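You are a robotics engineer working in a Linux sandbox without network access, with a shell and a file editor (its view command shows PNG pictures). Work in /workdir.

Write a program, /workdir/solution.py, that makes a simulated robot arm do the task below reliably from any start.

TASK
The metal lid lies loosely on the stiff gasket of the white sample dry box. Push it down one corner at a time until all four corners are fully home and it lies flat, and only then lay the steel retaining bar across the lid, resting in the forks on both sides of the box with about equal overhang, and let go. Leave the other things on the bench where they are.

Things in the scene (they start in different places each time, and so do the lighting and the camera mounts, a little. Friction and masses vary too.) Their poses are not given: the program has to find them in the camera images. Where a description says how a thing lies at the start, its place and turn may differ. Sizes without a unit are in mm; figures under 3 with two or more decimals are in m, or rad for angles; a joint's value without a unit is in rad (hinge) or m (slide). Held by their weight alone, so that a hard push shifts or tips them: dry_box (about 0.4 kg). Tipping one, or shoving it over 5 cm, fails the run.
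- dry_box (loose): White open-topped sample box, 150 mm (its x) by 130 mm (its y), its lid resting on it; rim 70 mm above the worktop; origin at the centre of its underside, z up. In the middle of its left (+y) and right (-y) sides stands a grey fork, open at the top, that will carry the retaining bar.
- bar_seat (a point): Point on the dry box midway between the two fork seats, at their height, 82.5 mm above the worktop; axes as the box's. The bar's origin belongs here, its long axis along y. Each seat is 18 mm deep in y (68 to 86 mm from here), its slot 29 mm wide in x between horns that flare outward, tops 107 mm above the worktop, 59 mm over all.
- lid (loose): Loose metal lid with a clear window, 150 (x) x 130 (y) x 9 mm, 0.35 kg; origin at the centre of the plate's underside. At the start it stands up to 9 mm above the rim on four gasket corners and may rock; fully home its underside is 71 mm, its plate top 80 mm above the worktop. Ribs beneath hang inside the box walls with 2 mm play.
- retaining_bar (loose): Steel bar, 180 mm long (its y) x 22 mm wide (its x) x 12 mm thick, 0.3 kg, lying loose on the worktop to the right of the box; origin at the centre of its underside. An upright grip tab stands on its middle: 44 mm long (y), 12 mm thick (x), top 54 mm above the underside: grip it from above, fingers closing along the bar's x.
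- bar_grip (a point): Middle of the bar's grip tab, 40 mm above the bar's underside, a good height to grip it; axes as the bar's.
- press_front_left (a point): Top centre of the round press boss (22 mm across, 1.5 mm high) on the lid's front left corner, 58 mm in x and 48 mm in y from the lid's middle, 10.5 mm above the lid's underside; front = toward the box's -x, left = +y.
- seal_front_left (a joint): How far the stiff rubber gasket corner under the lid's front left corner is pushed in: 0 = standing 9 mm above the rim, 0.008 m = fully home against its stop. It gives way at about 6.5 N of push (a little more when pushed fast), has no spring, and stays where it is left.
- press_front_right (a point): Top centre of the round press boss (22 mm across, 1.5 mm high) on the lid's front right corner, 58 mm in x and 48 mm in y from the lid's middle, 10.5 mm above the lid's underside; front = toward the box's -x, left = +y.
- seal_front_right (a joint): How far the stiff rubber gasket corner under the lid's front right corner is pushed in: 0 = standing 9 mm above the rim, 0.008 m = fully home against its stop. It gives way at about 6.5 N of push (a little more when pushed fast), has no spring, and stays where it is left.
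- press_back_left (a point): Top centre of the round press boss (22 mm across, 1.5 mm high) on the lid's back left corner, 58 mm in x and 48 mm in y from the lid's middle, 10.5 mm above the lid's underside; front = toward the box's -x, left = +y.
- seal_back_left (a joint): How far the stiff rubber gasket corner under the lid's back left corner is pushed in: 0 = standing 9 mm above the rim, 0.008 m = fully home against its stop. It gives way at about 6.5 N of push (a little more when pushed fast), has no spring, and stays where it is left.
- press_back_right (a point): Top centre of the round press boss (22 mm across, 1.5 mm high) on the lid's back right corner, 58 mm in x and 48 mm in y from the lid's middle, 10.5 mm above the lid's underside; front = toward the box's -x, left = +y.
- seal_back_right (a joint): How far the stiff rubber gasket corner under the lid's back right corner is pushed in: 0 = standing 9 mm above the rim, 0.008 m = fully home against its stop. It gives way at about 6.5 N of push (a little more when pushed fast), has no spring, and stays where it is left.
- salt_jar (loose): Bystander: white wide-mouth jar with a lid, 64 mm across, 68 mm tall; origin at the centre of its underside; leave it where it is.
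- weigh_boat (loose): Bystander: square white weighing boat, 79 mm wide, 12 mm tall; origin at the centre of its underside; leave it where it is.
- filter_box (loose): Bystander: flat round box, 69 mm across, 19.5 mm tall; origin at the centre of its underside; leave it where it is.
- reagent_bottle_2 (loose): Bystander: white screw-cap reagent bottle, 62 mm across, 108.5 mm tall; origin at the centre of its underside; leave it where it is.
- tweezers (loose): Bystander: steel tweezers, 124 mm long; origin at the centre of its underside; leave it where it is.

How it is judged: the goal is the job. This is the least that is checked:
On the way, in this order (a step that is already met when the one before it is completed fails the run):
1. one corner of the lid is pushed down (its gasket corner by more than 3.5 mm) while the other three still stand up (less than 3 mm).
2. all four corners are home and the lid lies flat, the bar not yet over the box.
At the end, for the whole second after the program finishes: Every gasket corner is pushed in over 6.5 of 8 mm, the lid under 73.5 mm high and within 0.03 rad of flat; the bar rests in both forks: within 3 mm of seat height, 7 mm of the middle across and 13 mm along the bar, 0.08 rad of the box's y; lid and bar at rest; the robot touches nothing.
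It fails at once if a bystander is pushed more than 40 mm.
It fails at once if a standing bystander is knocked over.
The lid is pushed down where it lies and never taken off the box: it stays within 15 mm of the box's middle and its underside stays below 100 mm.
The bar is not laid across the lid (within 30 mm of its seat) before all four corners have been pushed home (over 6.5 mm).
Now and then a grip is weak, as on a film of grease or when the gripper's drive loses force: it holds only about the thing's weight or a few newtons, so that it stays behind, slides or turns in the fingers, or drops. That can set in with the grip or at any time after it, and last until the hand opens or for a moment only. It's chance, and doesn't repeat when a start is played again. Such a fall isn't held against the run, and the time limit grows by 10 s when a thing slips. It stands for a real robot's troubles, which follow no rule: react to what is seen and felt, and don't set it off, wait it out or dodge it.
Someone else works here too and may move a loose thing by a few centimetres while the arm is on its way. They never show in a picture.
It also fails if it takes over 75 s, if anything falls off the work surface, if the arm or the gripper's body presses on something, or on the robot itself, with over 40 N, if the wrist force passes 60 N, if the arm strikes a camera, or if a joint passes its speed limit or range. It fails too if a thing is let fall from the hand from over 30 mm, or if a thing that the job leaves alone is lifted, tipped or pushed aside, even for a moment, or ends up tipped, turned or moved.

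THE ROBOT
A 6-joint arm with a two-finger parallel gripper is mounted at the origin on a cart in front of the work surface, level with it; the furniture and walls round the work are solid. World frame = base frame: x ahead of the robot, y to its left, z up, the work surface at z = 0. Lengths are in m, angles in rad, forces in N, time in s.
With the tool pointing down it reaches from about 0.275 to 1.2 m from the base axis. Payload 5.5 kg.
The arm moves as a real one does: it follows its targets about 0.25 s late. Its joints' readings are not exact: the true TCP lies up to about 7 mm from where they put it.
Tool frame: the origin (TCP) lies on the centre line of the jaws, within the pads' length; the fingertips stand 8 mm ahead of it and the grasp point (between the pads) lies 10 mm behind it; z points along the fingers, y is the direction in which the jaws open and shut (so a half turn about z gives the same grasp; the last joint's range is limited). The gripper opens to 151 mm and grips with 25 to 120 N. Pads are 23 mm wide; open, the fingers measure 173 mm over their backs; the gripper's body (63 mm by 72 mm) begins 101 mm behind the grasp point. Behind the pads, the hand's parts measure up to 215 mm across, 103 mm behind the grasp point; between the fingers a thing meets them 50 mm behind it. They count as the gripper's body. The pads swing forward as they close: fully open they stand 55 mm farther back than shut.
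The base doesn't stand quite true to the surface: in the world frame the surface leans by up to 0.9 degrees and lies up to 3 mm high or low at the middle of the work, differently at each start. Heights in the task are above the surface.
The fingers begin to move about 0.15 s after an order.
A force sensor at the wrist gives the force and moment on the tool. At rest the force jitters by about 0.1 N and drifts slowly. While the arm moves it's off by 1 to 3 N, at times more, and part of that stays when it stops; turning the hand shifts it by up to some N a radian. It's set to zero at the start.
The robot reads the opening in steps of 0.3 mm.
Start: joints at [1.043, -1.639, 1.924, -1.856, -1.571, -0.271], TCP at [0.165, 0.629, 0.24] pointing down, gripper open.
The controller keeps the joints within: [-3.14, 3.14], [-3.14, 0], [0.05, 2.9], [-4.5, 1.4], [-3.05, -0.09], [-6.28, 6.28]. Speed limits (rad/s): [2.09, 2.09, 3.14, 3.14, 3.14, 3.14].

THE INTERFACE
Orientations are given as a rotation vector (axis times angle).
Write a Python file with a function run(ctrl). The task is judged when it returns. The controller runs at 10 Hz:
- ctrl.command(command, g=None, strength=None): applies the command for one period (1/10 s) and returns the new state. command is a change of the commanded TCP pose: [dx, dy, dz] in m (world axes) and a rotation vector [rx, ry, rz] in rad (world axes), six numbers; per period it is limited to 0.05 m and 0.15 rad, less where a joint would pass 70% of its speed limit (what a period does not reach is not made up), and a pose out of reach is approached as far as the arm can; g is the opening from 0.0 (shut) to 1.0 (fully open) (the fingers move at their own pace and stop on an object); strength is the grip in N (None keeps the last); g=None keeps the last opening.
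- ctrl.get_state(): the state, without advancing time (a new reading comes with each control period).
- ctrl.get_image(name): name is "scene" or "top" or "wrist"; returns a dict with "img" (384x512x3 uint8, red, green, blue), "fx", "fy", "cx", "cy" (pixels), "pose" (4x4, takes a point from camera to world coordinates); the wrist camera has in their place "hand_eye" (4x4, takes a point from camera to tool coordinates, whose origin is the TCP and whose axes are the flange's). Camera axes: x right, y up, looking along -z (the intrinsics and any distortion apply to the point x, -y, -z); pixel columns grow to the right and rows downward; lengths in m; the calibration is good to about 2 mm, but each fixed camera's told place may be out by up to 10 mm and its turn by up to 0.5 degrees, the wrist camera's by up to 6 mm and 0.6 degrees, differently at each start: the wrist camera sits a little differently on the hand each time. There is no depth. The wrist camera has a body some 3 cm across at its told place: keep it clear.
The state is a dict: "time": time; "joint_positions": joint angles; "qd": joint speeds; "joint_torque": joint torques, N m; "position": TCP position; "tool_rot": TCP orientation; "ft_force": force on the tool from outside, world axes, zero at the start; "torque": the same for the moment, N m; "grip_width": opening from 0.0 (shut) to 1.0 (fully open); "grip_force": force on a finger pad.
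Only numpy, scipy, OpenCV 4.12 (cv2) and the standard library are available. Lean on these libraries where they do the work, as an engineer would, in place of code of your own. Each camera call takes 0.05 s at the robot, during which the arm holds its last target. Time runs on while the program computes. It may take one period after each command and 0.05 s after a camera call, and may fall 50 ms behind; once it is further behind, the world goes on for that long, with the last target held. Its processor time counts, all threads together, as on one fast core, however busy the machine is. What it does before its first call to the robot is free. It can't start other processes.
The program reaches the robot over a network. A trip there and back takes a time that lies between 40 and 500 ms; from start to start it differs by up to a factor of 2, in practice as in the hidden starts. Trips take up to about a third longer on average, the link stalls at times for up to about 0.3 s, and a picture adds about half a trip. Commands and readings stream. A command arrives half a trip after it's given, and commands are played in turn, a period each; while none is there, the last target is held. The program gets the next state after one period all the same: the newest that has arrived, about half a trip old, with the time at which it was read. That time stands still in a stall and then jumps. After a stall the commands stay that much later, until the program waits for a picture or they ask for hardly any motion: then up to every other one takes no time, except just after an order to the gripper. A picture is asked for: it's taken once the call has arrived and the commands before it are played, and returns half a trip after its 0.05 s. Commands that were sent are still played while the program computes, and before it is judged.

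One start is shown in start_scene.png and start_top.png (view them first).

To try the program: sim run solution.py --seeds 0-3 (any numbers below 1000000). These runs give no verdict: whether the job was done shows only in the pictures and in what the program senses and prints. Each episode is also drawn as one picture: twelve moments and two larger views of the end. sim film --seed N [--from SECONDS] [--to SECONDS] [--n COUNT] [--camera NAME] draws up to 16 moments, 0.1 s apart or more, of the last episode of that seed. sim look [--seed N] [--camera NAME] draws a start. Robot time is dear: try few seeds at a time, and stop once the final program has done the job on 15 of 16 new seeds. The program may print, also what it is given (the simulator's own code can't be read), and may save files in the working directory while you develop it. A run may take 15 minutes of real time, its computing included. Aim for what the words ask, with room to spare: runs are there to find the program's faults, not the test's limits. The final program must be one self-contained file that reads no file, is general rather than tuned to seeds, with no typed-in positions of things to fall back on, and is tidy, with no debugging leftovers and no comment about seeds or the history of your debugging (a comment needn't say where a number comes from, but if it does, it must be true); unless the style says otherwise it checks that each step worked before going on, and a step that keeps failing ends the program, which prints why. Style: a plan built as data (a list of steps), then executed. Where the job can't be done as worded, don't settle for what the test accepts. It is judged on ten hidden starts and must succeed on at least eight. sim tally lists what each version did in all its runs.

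View /workdir/start_scene.png

View /workdir/start_top.png

```bash
cd /workdir; ls -la; sim --help; nproc; python3 -c "import cv2,scipy,numpy;print(cv2.__version__,scipy.__version__,numpy.__version__)"
```

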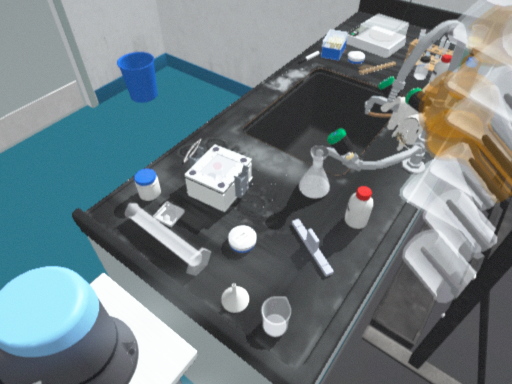

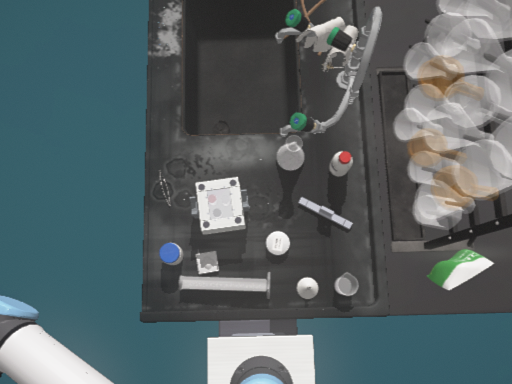

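```text
total 576
drwxr-xr-x  3 agent agent   4096 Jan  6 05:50 .
drwxr-xr-x 23 root  root    4096 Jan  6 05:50 ..
drwxr-xr-x  2 agent agent   4096 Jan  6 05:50 pics
-rw-r--r--  1 agent agent 323447 Jan  1  1970 start_scene.png
-rw-r--r--  1 agent agent 250125 Jan  1  1970 start_top.png
usage: sim [-h] {run,look,film,tally} ...

positional arguments:
  {run,look,film,tally}

options:
  -h, --help            show this help message and exit
4
4.12.0 1.16.1 2.3.5
```

```bash
cd /workdir; sim run --help; sim look --help; sim film --help; sim tally --help; ls pics; for s in 1 2 3 4 5 6; do sim look --seed $s --camera top; done; sim look --seed 1 --camera wrist; ls pics
```

```text
usage: sim run [-h] [--seeds SEEDS] [--film] program

positional arguments:
  program

options:
  -h, --help     show this help message and exit
  --seeds SEEDS
  --film
usage: sim look [-h] [--seed SEED] [--camera CAMERA]

options:
  -h, --help       show this help message and exit
  --seed SEED
  --camera CAMERA
usage: sim film [-h] [--seed SEED] [--from START] [--to STOP] [--n N]
                [--camera CAMERA]

options:
  -h, --help       show this help message and exit
  --seed SEED
  --from START
  --to STOP
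  --n N
  --camera CAMERA
usage: sim tally [-h] [program]

positional arguments:
  program

options:
  -h, --help  show this help message and exit
picture: /workdir/pics/look_1.png
picture: /workdir/pics/look_2.png
picture: /workdir/pics/look_3.png
picture: /workdir/pics/look_4.png
picture: /workdir/pics/look_5.png
picture: /workdir/pics/look_6.png
picture: /workdir/pics/look_7.png
look_1.png
look_2.png
look_3.png
look_4.png
look_5.png
look_6.png
look_7.png
```

```bash
cd /workdir; python3 -c "
import cv2,numpy as np
I=[cv2.imread(f'pics/look_{i}.png') for i in range(1,8)]
print([i.shape for i in I])
cv2.imwrite('m.png',np.vstack([np.hstack(I[:3]),np.hstack(I[3:6])]))
"
```

View /workdir/m.png

View /workdir/pics/look_7.png

```text
[(384, 512, 3), (384, 512, 3), (384, 512, 3), (384, 512, 3), (384, 512, 3), (384, 512, 3), (384, 512, 3)]
```

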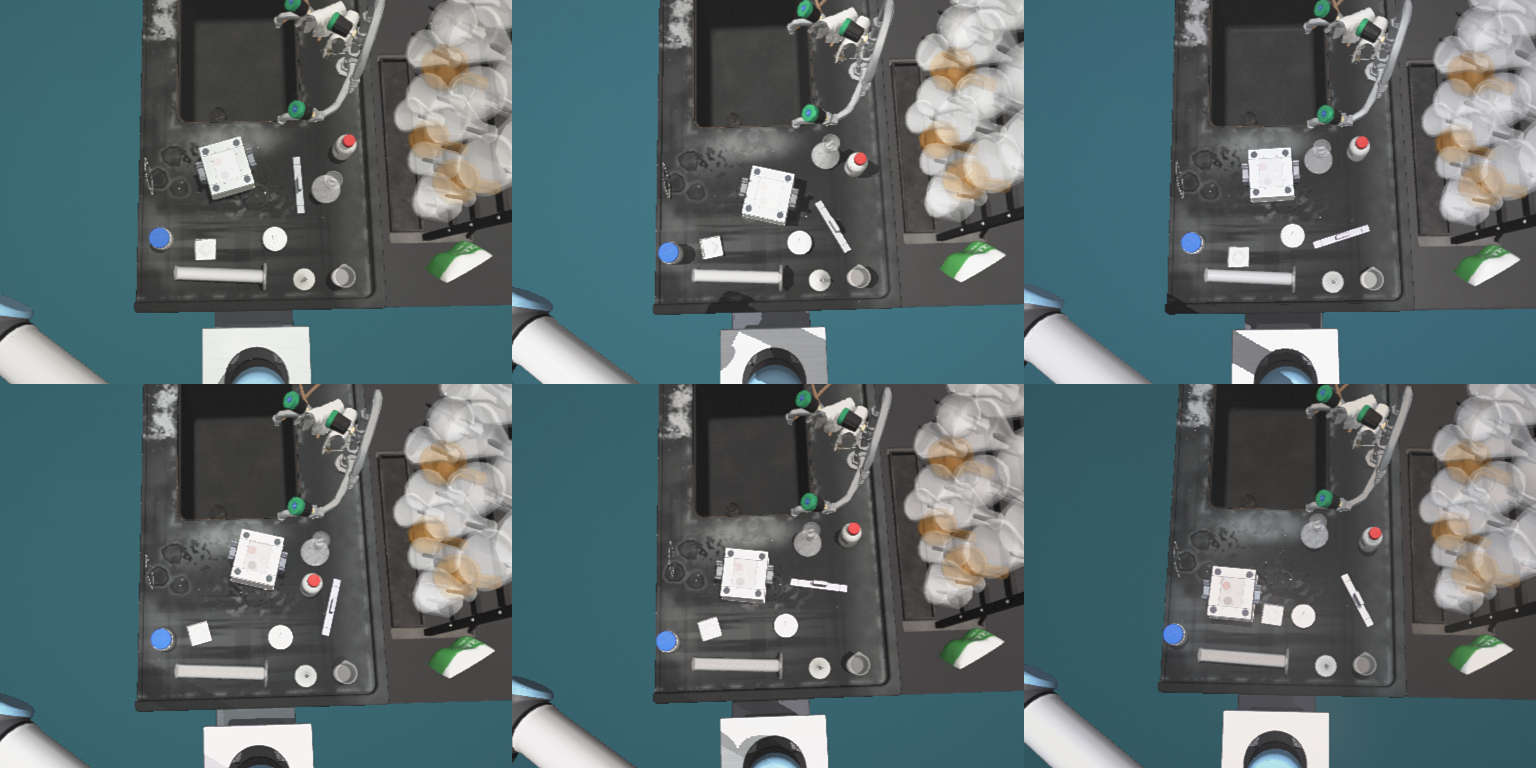

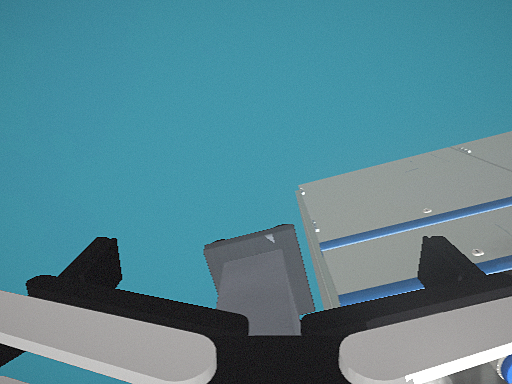

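```bash
cd /workdir; mkdir -p d; cat > probe0.py <<'E'
import numpy as np, pickle, time, glob
def run(ctrl):
    np.set_printoptions(precision=4,suppress=True)
    s=ctrl.get_state(); print(s)
    D={}
    for n in ['top','scene','wrist']:
        D[n]=ctrl.get_image(n); print(n,{k:v for k,v in D[n].items() if k!='img'}, ctrl.get_state()['time'])
    D['s']=s
    pickle.dump(D,open('/workdir/d/start_%02d.pkl'%len(glob.glob('/workdir/d/start_*')),'wb'))
E
sim run probe0.py --seeds 0-1; ls d pics
```

```text
seed 0: ran (1.79 s)
  peaks (forces smoothed over 0.04 s; joint_speed as a share of its limit): {'wrist_N': 0.03, 'joint_speed': 0.0}
  printed:
    {'time': 0.0, 'joint_positions': array([ 1.043 , -1.6387,  1.9242, -1.8563, -1.5708, -0.271 ]), 'qd': array([ 0.0006, -0.0003, -0.0013, -0.0008, -0.0008, -0.    ]), 'joint_torque': array([  0.0671, -41.2274, -46.9469,  -4.5095,  -0.0202,   0.0098]), 'position': array([0.1651, 0.6287, 0.24  ]), 'tool_rot': array([ 2.4876,  1.9187, -0.    ]), 'ft_force': array([0., 0., 0.]), 'torque': array([-0.    , -0.0005,  0.0003]), 'grip_force': 0.0, 'grip_width': 0.9990716180371354}
    top {'fx': 472.0391767717852, 'fy': 472.0391767717852, 'cx': 252.20731175576918, 'cy': 199.46310081098602, 'pose': array([[-0.0003,  0.9817, -0.1906,  0.2874],
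           [-1.    , -0.0015, -0.0062,  0.0169],
           [-0.0063,  0.1906,  0.9817,  1.4639],
           [ 0.    ,  0.    ,  0.    ,  1.    ]])} 0.125
    scene {'fx': 378.9071561191141, 'fy': 378.9071561191141, 'cx': 249.376688739264, 'cy': 185.0702108782369, 'pose': array([[ 0.625 ,  0.567 , -0.5365, -0.0204],
           [-0.7799,  0.4233, -0.4611, -0.4741],
           [-0.0343,  0.7066,  0.7068,  0.8029],
           [ 0.    ,  0.    ,  0.    ,  1.    ]])} 0.2667
    wrist {'fx': 371.0818209149538, 'fy': 371.0818209149538, 'cx': 261.924729101635, 'cy': 196.44286435220164, 'hand_eye': array([[-0.0003,  0.9477,  0.3192,  0.0864],
           [ 1.    ,  0.0002,  0.0002, -0.0066],
           [ 0.0001,  0.3192, -0.9477, -0.2157],
           [ 0.    ,  0.    ,  0.    ,  1.    ]])} 0.4583
seed 1: ran (1.82 s)
  peaks (forces smoothed over 0.04 s; joint_speed as a share of its limit): {'wrist_N': 0.03, 'joint_speed': 0.0}
  printed:
    {'time': 0.0, 'joint_positions': array([ 1.043 , -1.6387,  1.9242, -1.8563, -1.5708, -0.271 ]), 'qd': array([-0.0004,  0.0001, -0.0016,  0.0003,  0.0001,  0.0012]), 'joint_torque': array([ -0.6509, -40.0954, -47.1574,  -4.55  ,  -0.0116,   0.0229]), 'position': array([0.1651, 0.6287, 0.24  ]), 'tool_rot': array([-2.4876, -1.9187, -0.    ]), 'ft_force': array([0., 0., 0.]), 'torque': array([0.0061, 0.004 , 0.0023]), 'grip_force': 0.0, 'grip_width': 0.9990716180371354}
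    top {'fx': 472.0391767717852, 'fy': 472.0391767717852, 'cx': 252.20731175576918, 'cy': 199.46310081098602, 'pose': array([[-0.0189,  0.9875, -0.1563,  0.2999],
           [-0.9998, -0.0185,  0.0042,  0.0211],
           [ 0.0013,  0.1564,  0.9877,  1.4564],
           [ 0.    ,  0.    ,  0.    ,  1.    ]])} 0.125
    scene {'fx': 378.9071561191141, 'fy': 378.9071561191141, 'cx': 249.376688739264, 'cy': 185.0702108782369, 'pose': array([[ 0.6353,  0.5529, -0.5392,  0.0073],
           [-0.7722,  0.4443, -0.4543, -0.4472],
           [-0.0116,  0.705 ,  0.7091,  0.8099],
           [ 0.    ,  0.    ,  0.    ,  1.    ]])} 0.3083
    wrist {'fx': 371.0818209149538, 'fy': 371.0818209149538, 'cx': 261.924729101635, 'cy': 196.44286435220164, 'hand_eye': array([[-0.0003,  0.9477,  0.3192,  0.0864],
           [ 1.    ,  0.0002,  0.0002, -0.0066],
           [ 0.0001,  0.3192, -0.9477, -0.2157],
           [ 0.    ,  0.    ,  0.    ,  1.    ]])} 0.4833
2 run
d:
start_00.pkl
start_01.pkl

pics:
look_1.png
look_2.png
look_3.png
look_4.png
look_5.png
look_6.png
look_7.png
```

```bash
cd /workdir; for s in $(seq 10 33); do sim look --seed $s --camera top >/dev/null; done; ls pics | wc -l; python3 -c "
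import cv2,numpy as np
I=[cv2.imread(f'pics/look_{i}.png')[80:310,130:400] for i in range(8,32)]
cv2.imwrite('m.png',np.vstack([np.hstack(I[k*6:k*6+6]) for k in range(4)]))
a=cv2.imread('start_top.png')[130:270,170:380];b=cv2.imread('start_scene.png')[130:290,170:380]
cv2.imwrite('m2.png',cv2.resize(np.vstack([a,b]),None,fx=4,fy=4,interpolation=cv2.INTER_CUBIC))
"
```

View /workdir/m.png

View /workdir/m2.png

```text
31
```

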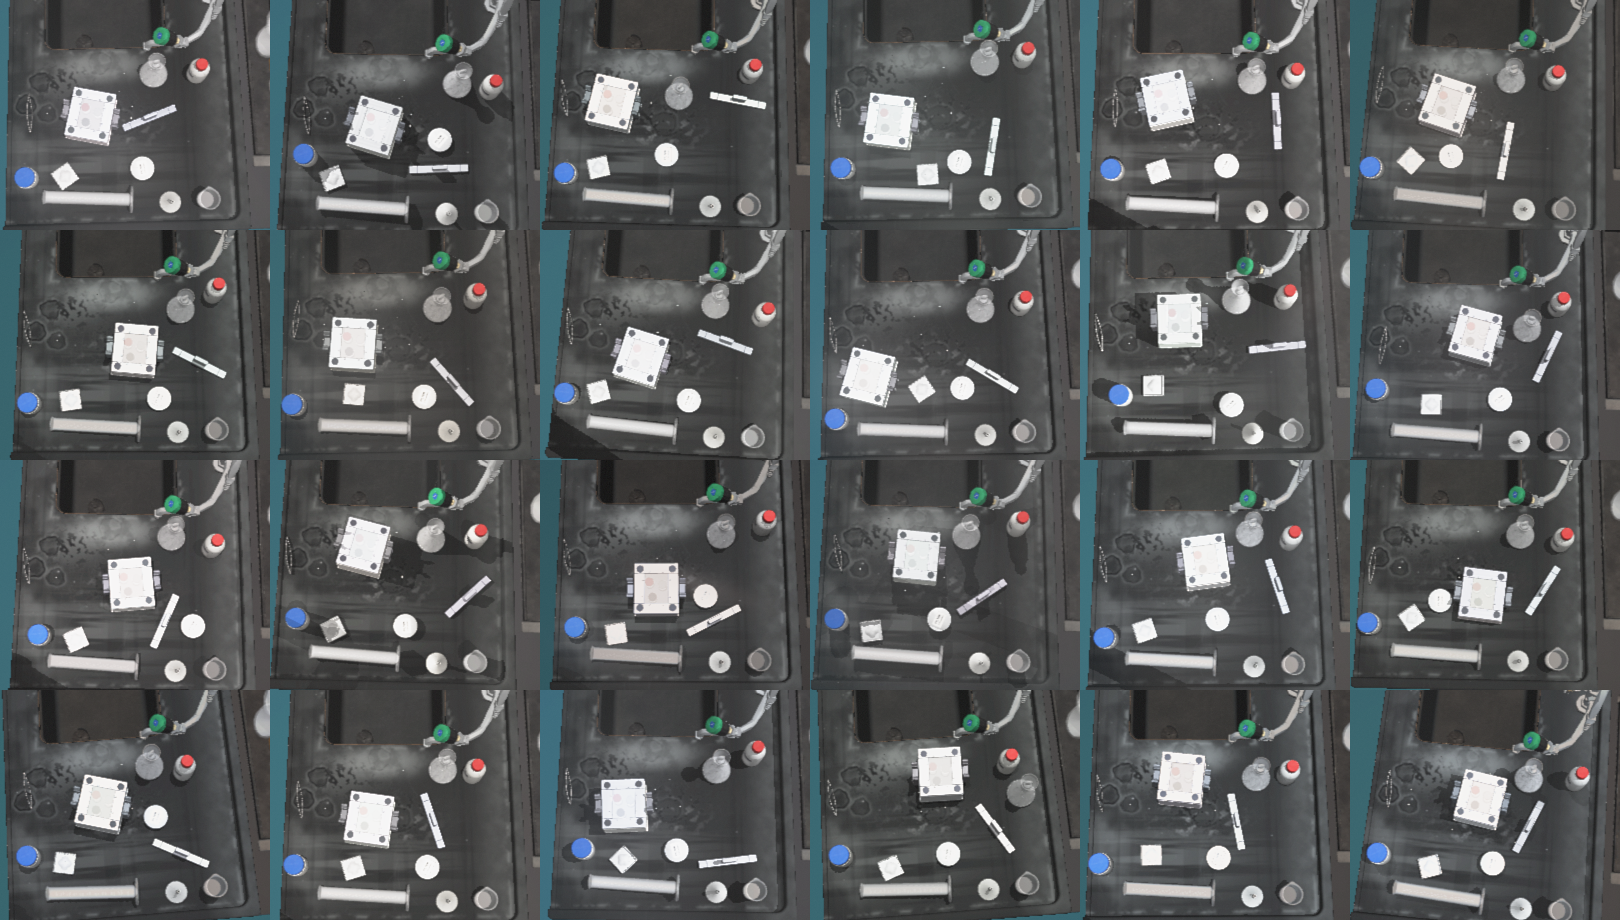

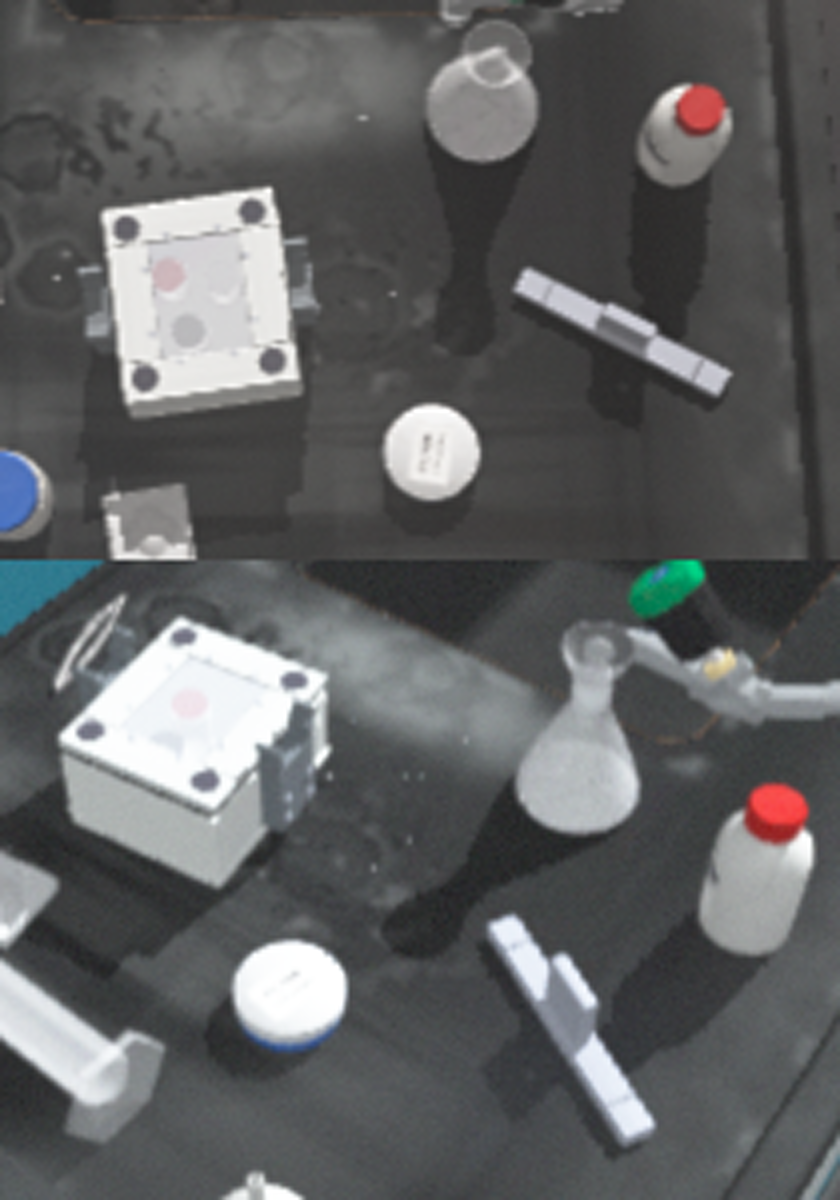

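```bash
cd /workdir; python3 -c "
import cv2,numpy as np,pickle
D=pickle.load(open('d/start_00.pkl','rb'))
a=D['top']['img'][0:230,180:440,::-1];b=D['scene']['img'][0:230,252:512,::-1]
cv2.imwrite('m2.png',cv2.resize(np.hstack([a,b]),None,fx=3,fy=3,interpolation=cv2.INTER_CUBIC))
"
```

View /workdir/m2.png

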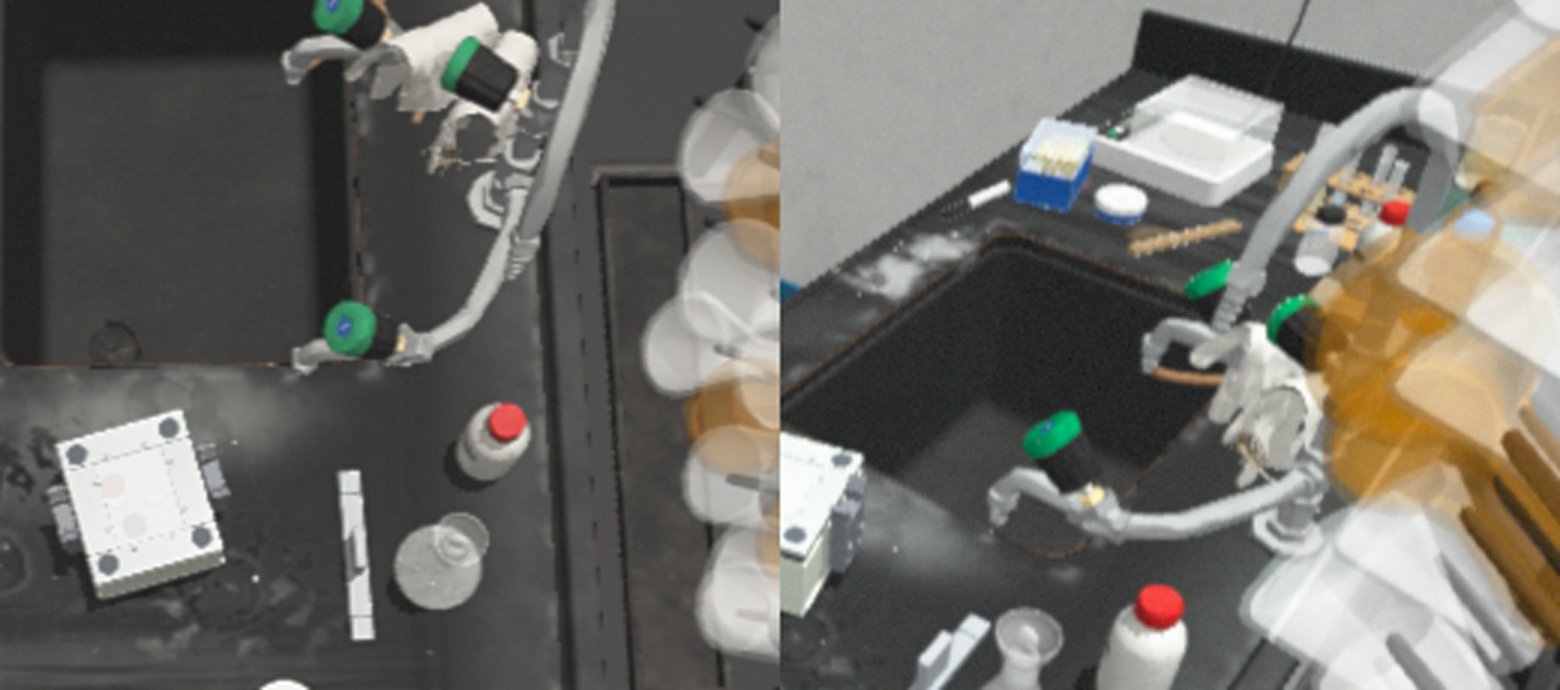

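```bash
cd /workdir; cat > tri.py <<'E'
import cv2,numpy as np,pickle
np.set_printoptions(precision=3,suppress=True)
D=pickle.load(open('d/start_00.pkl','rb'))
def ray(c,u,v):
    d=c['pose'][:3,:3]@np.array([(u-c['cx'])/c['fx'],-(v-c['cy'])/c['fy'],-1]);return c['pose'][:3,3],d/np.linalg.norm(d)
def tri(a,b):
    o1,d1=ray(D['top'],a[0]/3+180,a[1]/3);o2,d2=ray(D['scene'],(b[0]-780)/3+252,b[1]/3)
    t=np.linalg.lstsq(np.c_[d1,-d2],o2-o1,rcond=None)[0];return o1+t[0]*d1,np.linalg.norm(o1+t[0]*d1-o2-t[1]*d2)
for n,a,b in [('green',(346,326),(1048,430)),('spout',(303,362),(1000,515)),('cap',(507,421),(1160,603)),('flask',(461,540),(1028,636)),('boss',(169,427),(842,461)),('boss',(201,537),(795,535)),('elbow',(450,330),(1170,525)),('gooseend',(520,255),(1243,285)),('base',(495,205),(1290,530)),('rack',(645,345),(1243,600)),('barend',(349,472),(980,620))]:
    print(n,*tri(a,b))
E
python3 tri.py
```

```text
green [ 0.767 -0.113  0.159] 0.015916467532740734
spout [ 0.775 -0.08   0.03 ] 0.014046118831704871
cap [ 0.684 -0.273  0.11 ] 0.016448879677198915
flask [ 0.56  -0.217  0.139] 0.01613821415913954
boss [0.693 0.06  0.08 ] 0.016454983325880607
boss [0.579 0.03  0.082] 0.017682023476481987
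elbow [ 0.784 -0.224  0.093] 0.028640248829421577
gooseend [ 0.752 -0.236  0.361] 0.02123663024755671
base [ 0.958 -0.296  0.   ] 0.02672720859328123
rack [ 0.737 -0.393  0.176] 0.0658523392500123
barend [ 0.662 -0.127  0.004] 0.01761583602690883
```

```bash
cd /workdir; cat > base.py <<'E'
import numpy as np, cv2, pickle, time, glob
from scipy.spatial.transform import Rotation as Rot
def down(yaw): return Rot.from_euler('z',yaw)*Rot.from_euler('x',np.pi)
def project(cam,P):
    T=cam['pose']; q=(np.asarray(P)-T[:3,3])@T[:3,:3]
    return np.stack([cam['cx']+cam['fx']*q[...,0]/-q[...,2],cam['cy']-cam['fy']*q[...,1]/-q[...,2]],-1)
def rectify(cam,z,x0,y0,nx,ny,res):
    X,Y=np.meshgrid(x0+res*np.arange(nx),y0+res*np.arange(ny))
    uv=project(cam,np.dstack([X,Y,np.full_like(X,z)])).astype(np.float32)
    return cv2.remap(cam['img'].min(2).astype(np.float32),uv[...,0],uv[...,1],cv2.INTER_LINEAR)
def search(cam,z,tmpl,half,angles,res=0.003):
    x0,y0=0.2,-0.5
    G=rectify(cam,z,x0,y0,int(.68/res),int(.9/res),res)
    n=int(half/res); X,Y=np.meshgrid(np.arange(-n,n+1)*res,np.arange(-n,n+1)*res); best=(-9,)
    for a in angles:
        t,m=tmpl(X*np.cos(a)+Y*np.sin(a),-X*np.sin(a)+Y*np.cos(a))
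        r=np.nan_to_num(cv2.matchTemplate(G,t.astype('f4'),cv2.TM_CCOEFF_NORMED,mask=m.astype('f4')),posinf=0,neginf=0)
        _,v,_,l=cv2.minMaxLoc(r)
        if v>best[0]: best=(v,x0+(l[0]+n)*res,y0+(l[1]+n)*res,a)
    return best
def lid_t(u,v):
    u,v=abs(u),abs(v)
    return (u<.075)&(v<.065)&(np.hypot(u-.058,v-.048)>.011),(u<.085)&(v<.075)
def bar_t(u,v):
    u,v=abs(u),abs(v)
    return (u<.011)&(v<.09),(u<.022)&(v<.105)&(v>.03)
class Arm:
    def __init__(s,c):
        s.c=c; s.s=c.get_state(); s.p=s.s['position'].copy(); s.R=Rot.from_rotvec(s.s['tool_rot']); s.log=[]; s.imgs=[]
    def step(s,p=None,R=None,g=None,strength=None):
        p=s.p if p is None else np.array(p,float); R=s.R if R is None else R
        s.s=s.c.command(np.r_[p-s.p,(R*s.R.inv()).as_rotvec()],g,strength); s.p=p; s.R=R
        s.log.append((s.p.copy(),s.s))
    def move(s,p,R=None,v=.35,w=1.2,g=None):
        R=s.R if R is None else R; p0,R0=s.p,s.R; d=np.array(p)-p0; r=(R*R0.inv()).as_rotvec()
        n=int(np.ceil(15*max(np.linalg.norm(d)/v,np.linalg.norm(r)/w,.2)))
        for i in range(1,n+1):
            t=i/n; t=t*t*(3-2*t); s.step(p0+t*d,Rot.from_rotvec(t*r)*R0,g)
    def wait(s,n,g=None):
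        for i in range(n): s.step(g=g)
    def snap(s,tag,name='wrist'):
        c=s.c.get_image(name); s.s=s.c.get_state(); c['state']=s.s; c['tag']=tag; s.imgs.append(c); return c
E
cat base.py > probe1.py; cat >> probe1.py <<'E'
def run(ctrl):
    a=Arm(ctrl); top=a.snap('top','top'); a.snap('start')
    t=time.process_time()
    L=search(top,.087,lid_t,.115,np.radians(np.arange(-30,31,5))); B=search(top,.012,bar_t,.11,np.radians(np.arange(0,180,5)))
    print(L,B,time.process_time()-t)
    c=np.array(L[1:3]); yaw=L[3]+np.pi/2
    a.move([*c,.2],down(yaw),g=0.0); a.wait(8); a.snap('box closed'); a.snap('sc','scene')
    a.move([*c,.2],down(yaw+np.pi/2)); a.wait(8); a.snap('box 90'); a.snap('sc','scene')
    a.move([*c,.2],down(yaw-np.pi/2)); a.wait(8); a.snap('box -90')
    a.move([*c,.15],down(yaw),g=.2); a.wait(8); a.snap('box low');a.snap('sc','scene')
    a.move([*c,.26],down(yaw),g=1.); a.wait(12); a.snap('box high open')
    by=(B[3]+np.pi/2-np.pi/4)%np.pi+np.pi/4
    a.move([*B[1:3],.18],down(by),g=.2); a.wait(8); a.snap('bar');a.snap('sc','scene');a.snap('t','top')
    a.move([*B[1:3],.11],down(by),g=.2); a.wait(8); a.snap('bar low');a.snap('sc','scene')
    pickle.dump((a.imgs,a.log),open('/workdir/d/p1.pkl','wb'))
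E
sim run probe1.py --seeds 3; python3 -c "
import pickle,cv2,numpy as np
I,log=pickle.load(open('d/p1.pkl','rb'))
W=[c['img'][...,::-1] for c in I if 'hand_eye' in c]
cv2.imwrite('m.png',np.vstack([np.hstack(W[:4]),np.hstack(W[4:8])]))
W=[c['img'][...,::-1] for c in I[1:] if 'pose' in c]
cv2.imwrite('m2.png',np.vstack([np.hstack(W[:3]),np.hstack(W[3:6])]))
np.set_printoptions(precision=4,suppress=True,linewidth=200)
for p,s in log[:90]: print(round(s['time'],2),p,s['position']-p,s['ft_force'].round(1),round(s['grip_width'],3),round(s['grip_force'],1))
"
```

View /workdir/m.png

View /workdir/m2.png

```text
seed 3: ran (23.88 s, 0.57 s of it while the program computed)
  peaks (forces smoothed over 0.04 s; joint_speed as a share of its limit): {'wrist_N': 1.98, 'joint_speed': 0.37}; upsets: ['retaining_bar was moved 25 mm at 19.3 s']
  printed:
    (0.8651269674301147, 0.617, 0.028000000000000025, np.float64(0.08726646259971647)) (0.8836800456047058, 0.42800000000000005, -0.188, np.float64(0.2617993877991494)) 0.7109261239999999
seed 3 drawn, picture: /workdir/pics/film_3_3.png
1 run
0.96 [0.1663 0.6271 0.2399] [-0.0012  0.0016  0.0001] [0. 0. 0.] 0.999 0.0
1.06 [0.1699 0.6224 0.2396] [-0.0047  0.0062  0.0004] [-0.1  0.2 -0.4] 0.999 0.0
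1.17 [0.1756 0.6147 0.2391] [-0.0097  0.0129  0.0009] [-0.   0.7 -0.4] 0.953 0.0
1.26 [0.1834 0.6044 0.2384] [-0.0157  0.021   0.0014] [-0.6 -0.2 -0.5] 0.875 0.0
1.37 [0.1931 0.5915 0.2375] [-0.0215  0.0287  0.0019] [-0.9 -0.1  0.9] 0.759 0.0
1.47 [0.2045 0.5764 0.2365] [-0.0272  0.0365  0.0025] [ 0.1  0.  -0.5] 0.629 0.0
1.57 [0.2175 0.5591 0.2354] [-0.0326  0.0438  0.003 ] [-0.8 -0.6 -0.2] 0.507 0.0
1.67 [0.2319 0.5399 0.2341] [-0.0378  0.0509  0.0035] [-1.3  0.7 -0.3] 0.401 0.0
1.76 [0.2476 0.519  0.2327] [-0.0437  0.059   0.0041] [ 0.1 -0.4  0.7] 0.303 0.0
1.87 [0.2644 0.4967 0.2312] [-0.047   0.0638  0.0045] [ 0.1 -0.4 -1.2] 0.189 0.0
1.97 [0.2822 0.473  0.2296] [-0.0507  0.0691  0.0049] [ 0.4 -0.9 -0.7] 0.083 0.0
2.07 [0.3009 0.4482 0.228 ] [-0.0539  0.0737  0.0052] [-2.  -0.2  0.4] 0.002 0.0
2.16 [0.3202 0.4225 0.2263] [-0.058   0.0796  0.0056] [-1.1 -0.1 -0.4] 0.0 0.0
2.26 [0.3401 0.3961 0.2245] [-0.0603  0.083   0.0058] [ 1.5  0.3 -0.9] 0.0 0.0
2.36 [0.3603 0.3692 0.2227] [-0.0621  0.0858  0.006 ] [ 0.3  1.2 -1.2] -0.0 0.0
2.47 [0.3808 0.342  0.2209] [-0.0618  0.0858  0.006 ] [-0.5  0.   0. ] 0.0 0.0
2.57 [0.4013 0.3147 0.2191] [-0.0626  0.0873  0.0061] [-1.7 -0.4 -0.7] 0.0 0.0
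2.67 [0.4218 0.2875 0.2173] [-0.0631  0.088   0.006 ] [ 1.1  0.7 -3.7] 0.0 0.0
2.77 [0.442  0.2606 0.2155] [-0.0631  0.0882  0.0059] [ 0.4 -0.8 -0.9] -0.0 0.0
2.87 [0.4619 0.2342 0.2137] [-0.0627  0.0877  0.0058] [ 0.2 -0.8 -1.3] 0.0 0.0
2.96 [0.4812 0.2085 0.212 ] [-0.0634  0.0888  0.0059] [ 0.5 -0.7 -1.6] 0.0 0.0
3.07 [0.4998 0.1837 0.2104] [-0.0604  0.0847  0.0056] [-1.5 -1.8  0.6] -0.0 0.0
3.17 [0.5177 0.1601 0.2088] [-0.0586  0.0822  0.0054] [-0.5  0.7 -1.1] 0.0 0.0
3.27 [0.5345 0.1377 0.2073] [-0.0563  0.0789  0.0052] [ 0.1 -0.2 -1.2] -0.0 0.0
3.37 [0.5502 0.1168 0.2059] [-0.0535  0.075   0.0051] [-1.  -1.2 -1.7] 0.0 0.0
3.47 [0.5646 0.0976 0.2046] [-0.0503  0.0704  0.0048] [-0.5 -0.3 -0.5] 0.0 0.0
3.57 [0.5776 0.0804 0.2035] [-0.0466  0.0651  0.0045] [-1.9  0.5  0.6] 0.0 0.0
3.67 [0.589  0.0652 0.2025] [-0.0424  0.0591  0.0041] [ 0.4 -0.7  0.3] -0.0 0.0
3.77 [0.5987 0.0523 0.2016] [-0.0377  0.0525  0.0037] [0.7 0.  1. ] 0.0 0.0
3.87 [0.6065 0.042  0.2009] [-0.0325  0.0452  0.0032] [-0.2  0.3 -1. ] 0.0 0.0
3.97 [0.6122 0.0344 0.2004] [-0.0269  0.0372  0.0027] [ 0.1 -0.8  0.5] 0.0 0.0
4.06 [0.6158 0.0296 0.2001] [-0.0214  0.0297  0.0021] [ 0.6 -2.   0.6] 0.0 0.0
4.17 [0.617 0.028 0.2  ] [-0.014   0.0194  0.0014] [ 0.8 -0.3 -0.9] 0.0 0.0
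4.26 [0.617 0.028 0.2  ] [-0.0085  0.0118  0.0009] [ 0.9 -0.9 -0.5] 0.0 0.0
4.37 [0.617 0.028 0.2  ] [-0.0042  0.0059  0.0004] [-0.  -1.3 -0.2] -0.0 0.0
4.46 [0.617 0.028 0.2  ] [-0.0022  0.0031  0.0002] [-0.6 -0.4  0.1] 0.0 0.0
4.56 [0.617 0.028 0.2  ] [-0.0011  0.0015  0.0001] [-0.4 -0.2 -0.4] 0.0 0.0
4.67 [0.617 0.028 0.2  ] [-0.0005  0.0007  0.    ] [-0.2  0.  -0.2] 0.0 0.0
4.77 [0.617 0.028 0.2  ] [-0.0002  0.0003  0.    ] [-0.6  0.1 -0.4] -0.0 0.0
4.86 [0.617 0.028 0.2  ] [-0.0001  0.0002  0.    ] [-0.4  0.3 -0.3] -0.0 0.0
4.97 [0.617 0.028 0.2  ] [-0.      0.0001  0.    ] [-0.6  0.2 -0.2] 0.0 0.0
5.39 [0.617 0.028 0.2  ] [-0. -0. -0.] [-0.5  0.2 -0.4] 0.0 0.0
5.49 [0.617 0.028 0.2  ] [-0. -0. -0.] [-0.3  0.1 -0.5] 0.0 0.0
5.58 [0.617 0.028 0.2  ] [ 0. -0.  0.] [-0.2  0.2 -0.4] 0.0 0.0
5.69 [0.617 0.028 0.2  ] [ 0. -0.  0.] [-0.3  0.2 -0. ] 0.0 0.0
5.79 [0.617 0.028 0.2  ] [ 0. -0. -0.] [ 0.1 -0.1 -0.7] 0.0 0.0
5.89 [0.617 0.028 0.2  ] [ 0. -0.  0.] [-0.7  0.7 -0.4] -0.0 0.0
5.99 [0.617 0.028 0.2  ] [ 0. -0.  0.] [-0.7  0.3 -0.4] 0.0 0.0
6.09 [0.617 0.028 0.2  ] [ 0. -0.  0.] [-0.2 -0.  -0.4] 0.0 0.0
6.18 [0.617 0.028 0.2  ] [0. 0. 0.] [ 0.4 -0.8 -0.2] 0.0 0.0
6.29 [0.617 0.028 0.2  ] [ 0. -0. -0.] [-0.5  0.5 -0.3] 0.0 0.0
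6.39 [0.617 0.028 0.2  ] [-0. -0.  0.] [-0.   0.7 -1.2] 0.0 0.0
6.48 [0.617 0.028 0.2  ] [ 0.  0. -0.] [-0.2 -0.3  0.1] 0.0 0.0
6.59 [0.617 0.028 0.2  ] [ 0. -0. -0.] [0.  0.4 0.9] 0.0 0.0
6.69 [0.617 0.028 0.2  ] [ 0. -0. -0.] [-0.4  1.1 -0.8] 0.0 0.0
6.78 [0.617 0.028 0.2  ] [ 0.  0. -0.] [ 0.7  0.2 -1. ] 0.0 0.0
6.89 [0.617 0.028 0.2  ] [ 0. -0. -0.] [-0.  -0.3 -1.6] 0.0 0.0
6.98 [0.617 0.028 0.2  ] [ 0. -0.  0.] [ 0.1  0.2 -0.6] 0.0 0.0
7.09 [0.617 0.028 0.2  ] [ 0. -0.  0.] [ 0.6 -0.1 -0.1] 0.0 0.0
7.18 [0.617 0.028 0.2  ] [ 0. -0.  0.] [-0.4 -0.1 -0.6] 0.0 0.0
7.29 [0.617 0.028 0.2  ] [ 0. -0.  0.] [-0.7 -0.6 -0.7] 0.0 0.0
7.32 [0.617 0.028 0.2  ] [ 0. -0. -0.] [-0.9 -0.3 -0.6] -0.0 0.0
7.49 [0.617 0.028 0.2  ] [ 0. -0.  0.] [-0.1 -0.4 -0.6] -0.0 0.0
7.59 [0.617 0.028 0.2  ] [ 0. -0. -0.] [-0.2 -0.4 -0.5] 0.0 0.0
7.69 [0.617 0.028 0.2  ] [ 0. -0.  0.] [-0.3 -0.3 -0.5] 0.0 0.0
7.79 [0.617 0.028 0.2  ] [ 0. -0. -0.] [-0.3 -0.3 -0.5] 0.0 0.0
7.88 [0.617 0.028 0.2  ] [ 0. -0.  0.] [-0.1 -0.3 -0.2] 0.0 0.0
7.99 [0.617 0.028 0.2  ] [ 0.  0. -0.] [-0.2 -0.1 -0.5] 0.0 0.0
8.08 [0.617 0.028 0.2  ] [ 0.  0. -0.] [-0.1 -0.3 -0.5] 0.0 0.0
8.59 [0.617 0.028 0.2  ] [ 0. -0.  0.] [-0.1 -0.2 -0.6] 0.0 0.0
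8.7 [0.617 0.028 0.2  ] [ 0. -0. -0.] [-0.2 -0.2 -0.5] -0.0 0.0
8.79 [0.617 0.028 0.2  ] [0. 0. 0.] [-0.2 -0.  -0.5] 0.0 0.0
8.9 [0.617 0.028 0.2  ] [ 0. -0.  0.] [-0.2 -0.3 -0.7] -0.0 0.0
9.0 [0.617 0.028 0.2  ] [ 0. -0. -0.] [ 0.3 -0.4 -0.6] 0.0 0.0
9.1 [0.617 0.028 0.2  ] [0. 0. 0.] [ 0.3  0.2 -0.6] 0.0 0.0
9.2 [0.617 0.028 0.2  ] [ 0. -0. -0.] [-0.4 -0.1 -0.3] -0.0 0.0
9.3 [0.617 0.028 0.2  ] [ 0. -0.  0.] [-0.7 -0.5  0.2] 0.0 0.0
9.4 [0.617 0.028 0.2  ] [ 0.  0. -0.] [-0.6 -0.3 -0.3] 0.0 0.0
9.49 [0.617 0.028 0.2  ] [ 0. -0.  0.] [-0.3 -0.5  0.3] 0.0 0.0
9.6 [0.617 0.028 0.2  ] [ 0. -0. -0.] [-0.5 -0.3  0.1] 0.0 0.0
9.69 [0.617 0.028 0.2  ] [ 0.  0. -0.] [-0.4 -0.8  0.2] 0.0 0.0
9.8 [0.617 0.028 0.2  ] [ 0. -0.  0.] [-0.7  0.3 -0. ] 0.0 0.0
9.89 [0.617 0.028 0.2  ] [ 0. -0.  0.] [ 0.2 -0.5 -0.4] 0.0 0.0
10.0 [0.617 0.028 0.2  ] [-0. -0. -0.] [-0.2 -0.1 -1.1] 0.0 0.0
10.1 [0.617 0.028 0.2  ] [ 0. -0. -0.] [ 0.1  0.5 -0.6] 0.0 0.0
10.2 [0.617 0.028 0.2  ] [ 0. -0. -0.] [-0.6  0.1 -0.2] 0.0 0.0
10.3 [0.617 0.028 0.2  ] [ 0. -0.  0.] [-0.8 -1.   0.3] 0.0 0.0
10.4 [0.617 0.028 0.2  ] [ 0. -0.  0.] [-0.3  0.8 -1.2] 0.0 0.0
10.49 [0.617 0.028 0.2  ] [ 0. -0.  0.] [-1.7 -0.1  0.2] -0.0 0.0
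10.6 [0.617 0.028 0.2  ] [ 0. -0.  0.] [-0.3 -0.6 -0.6] 0.0 0.0
```

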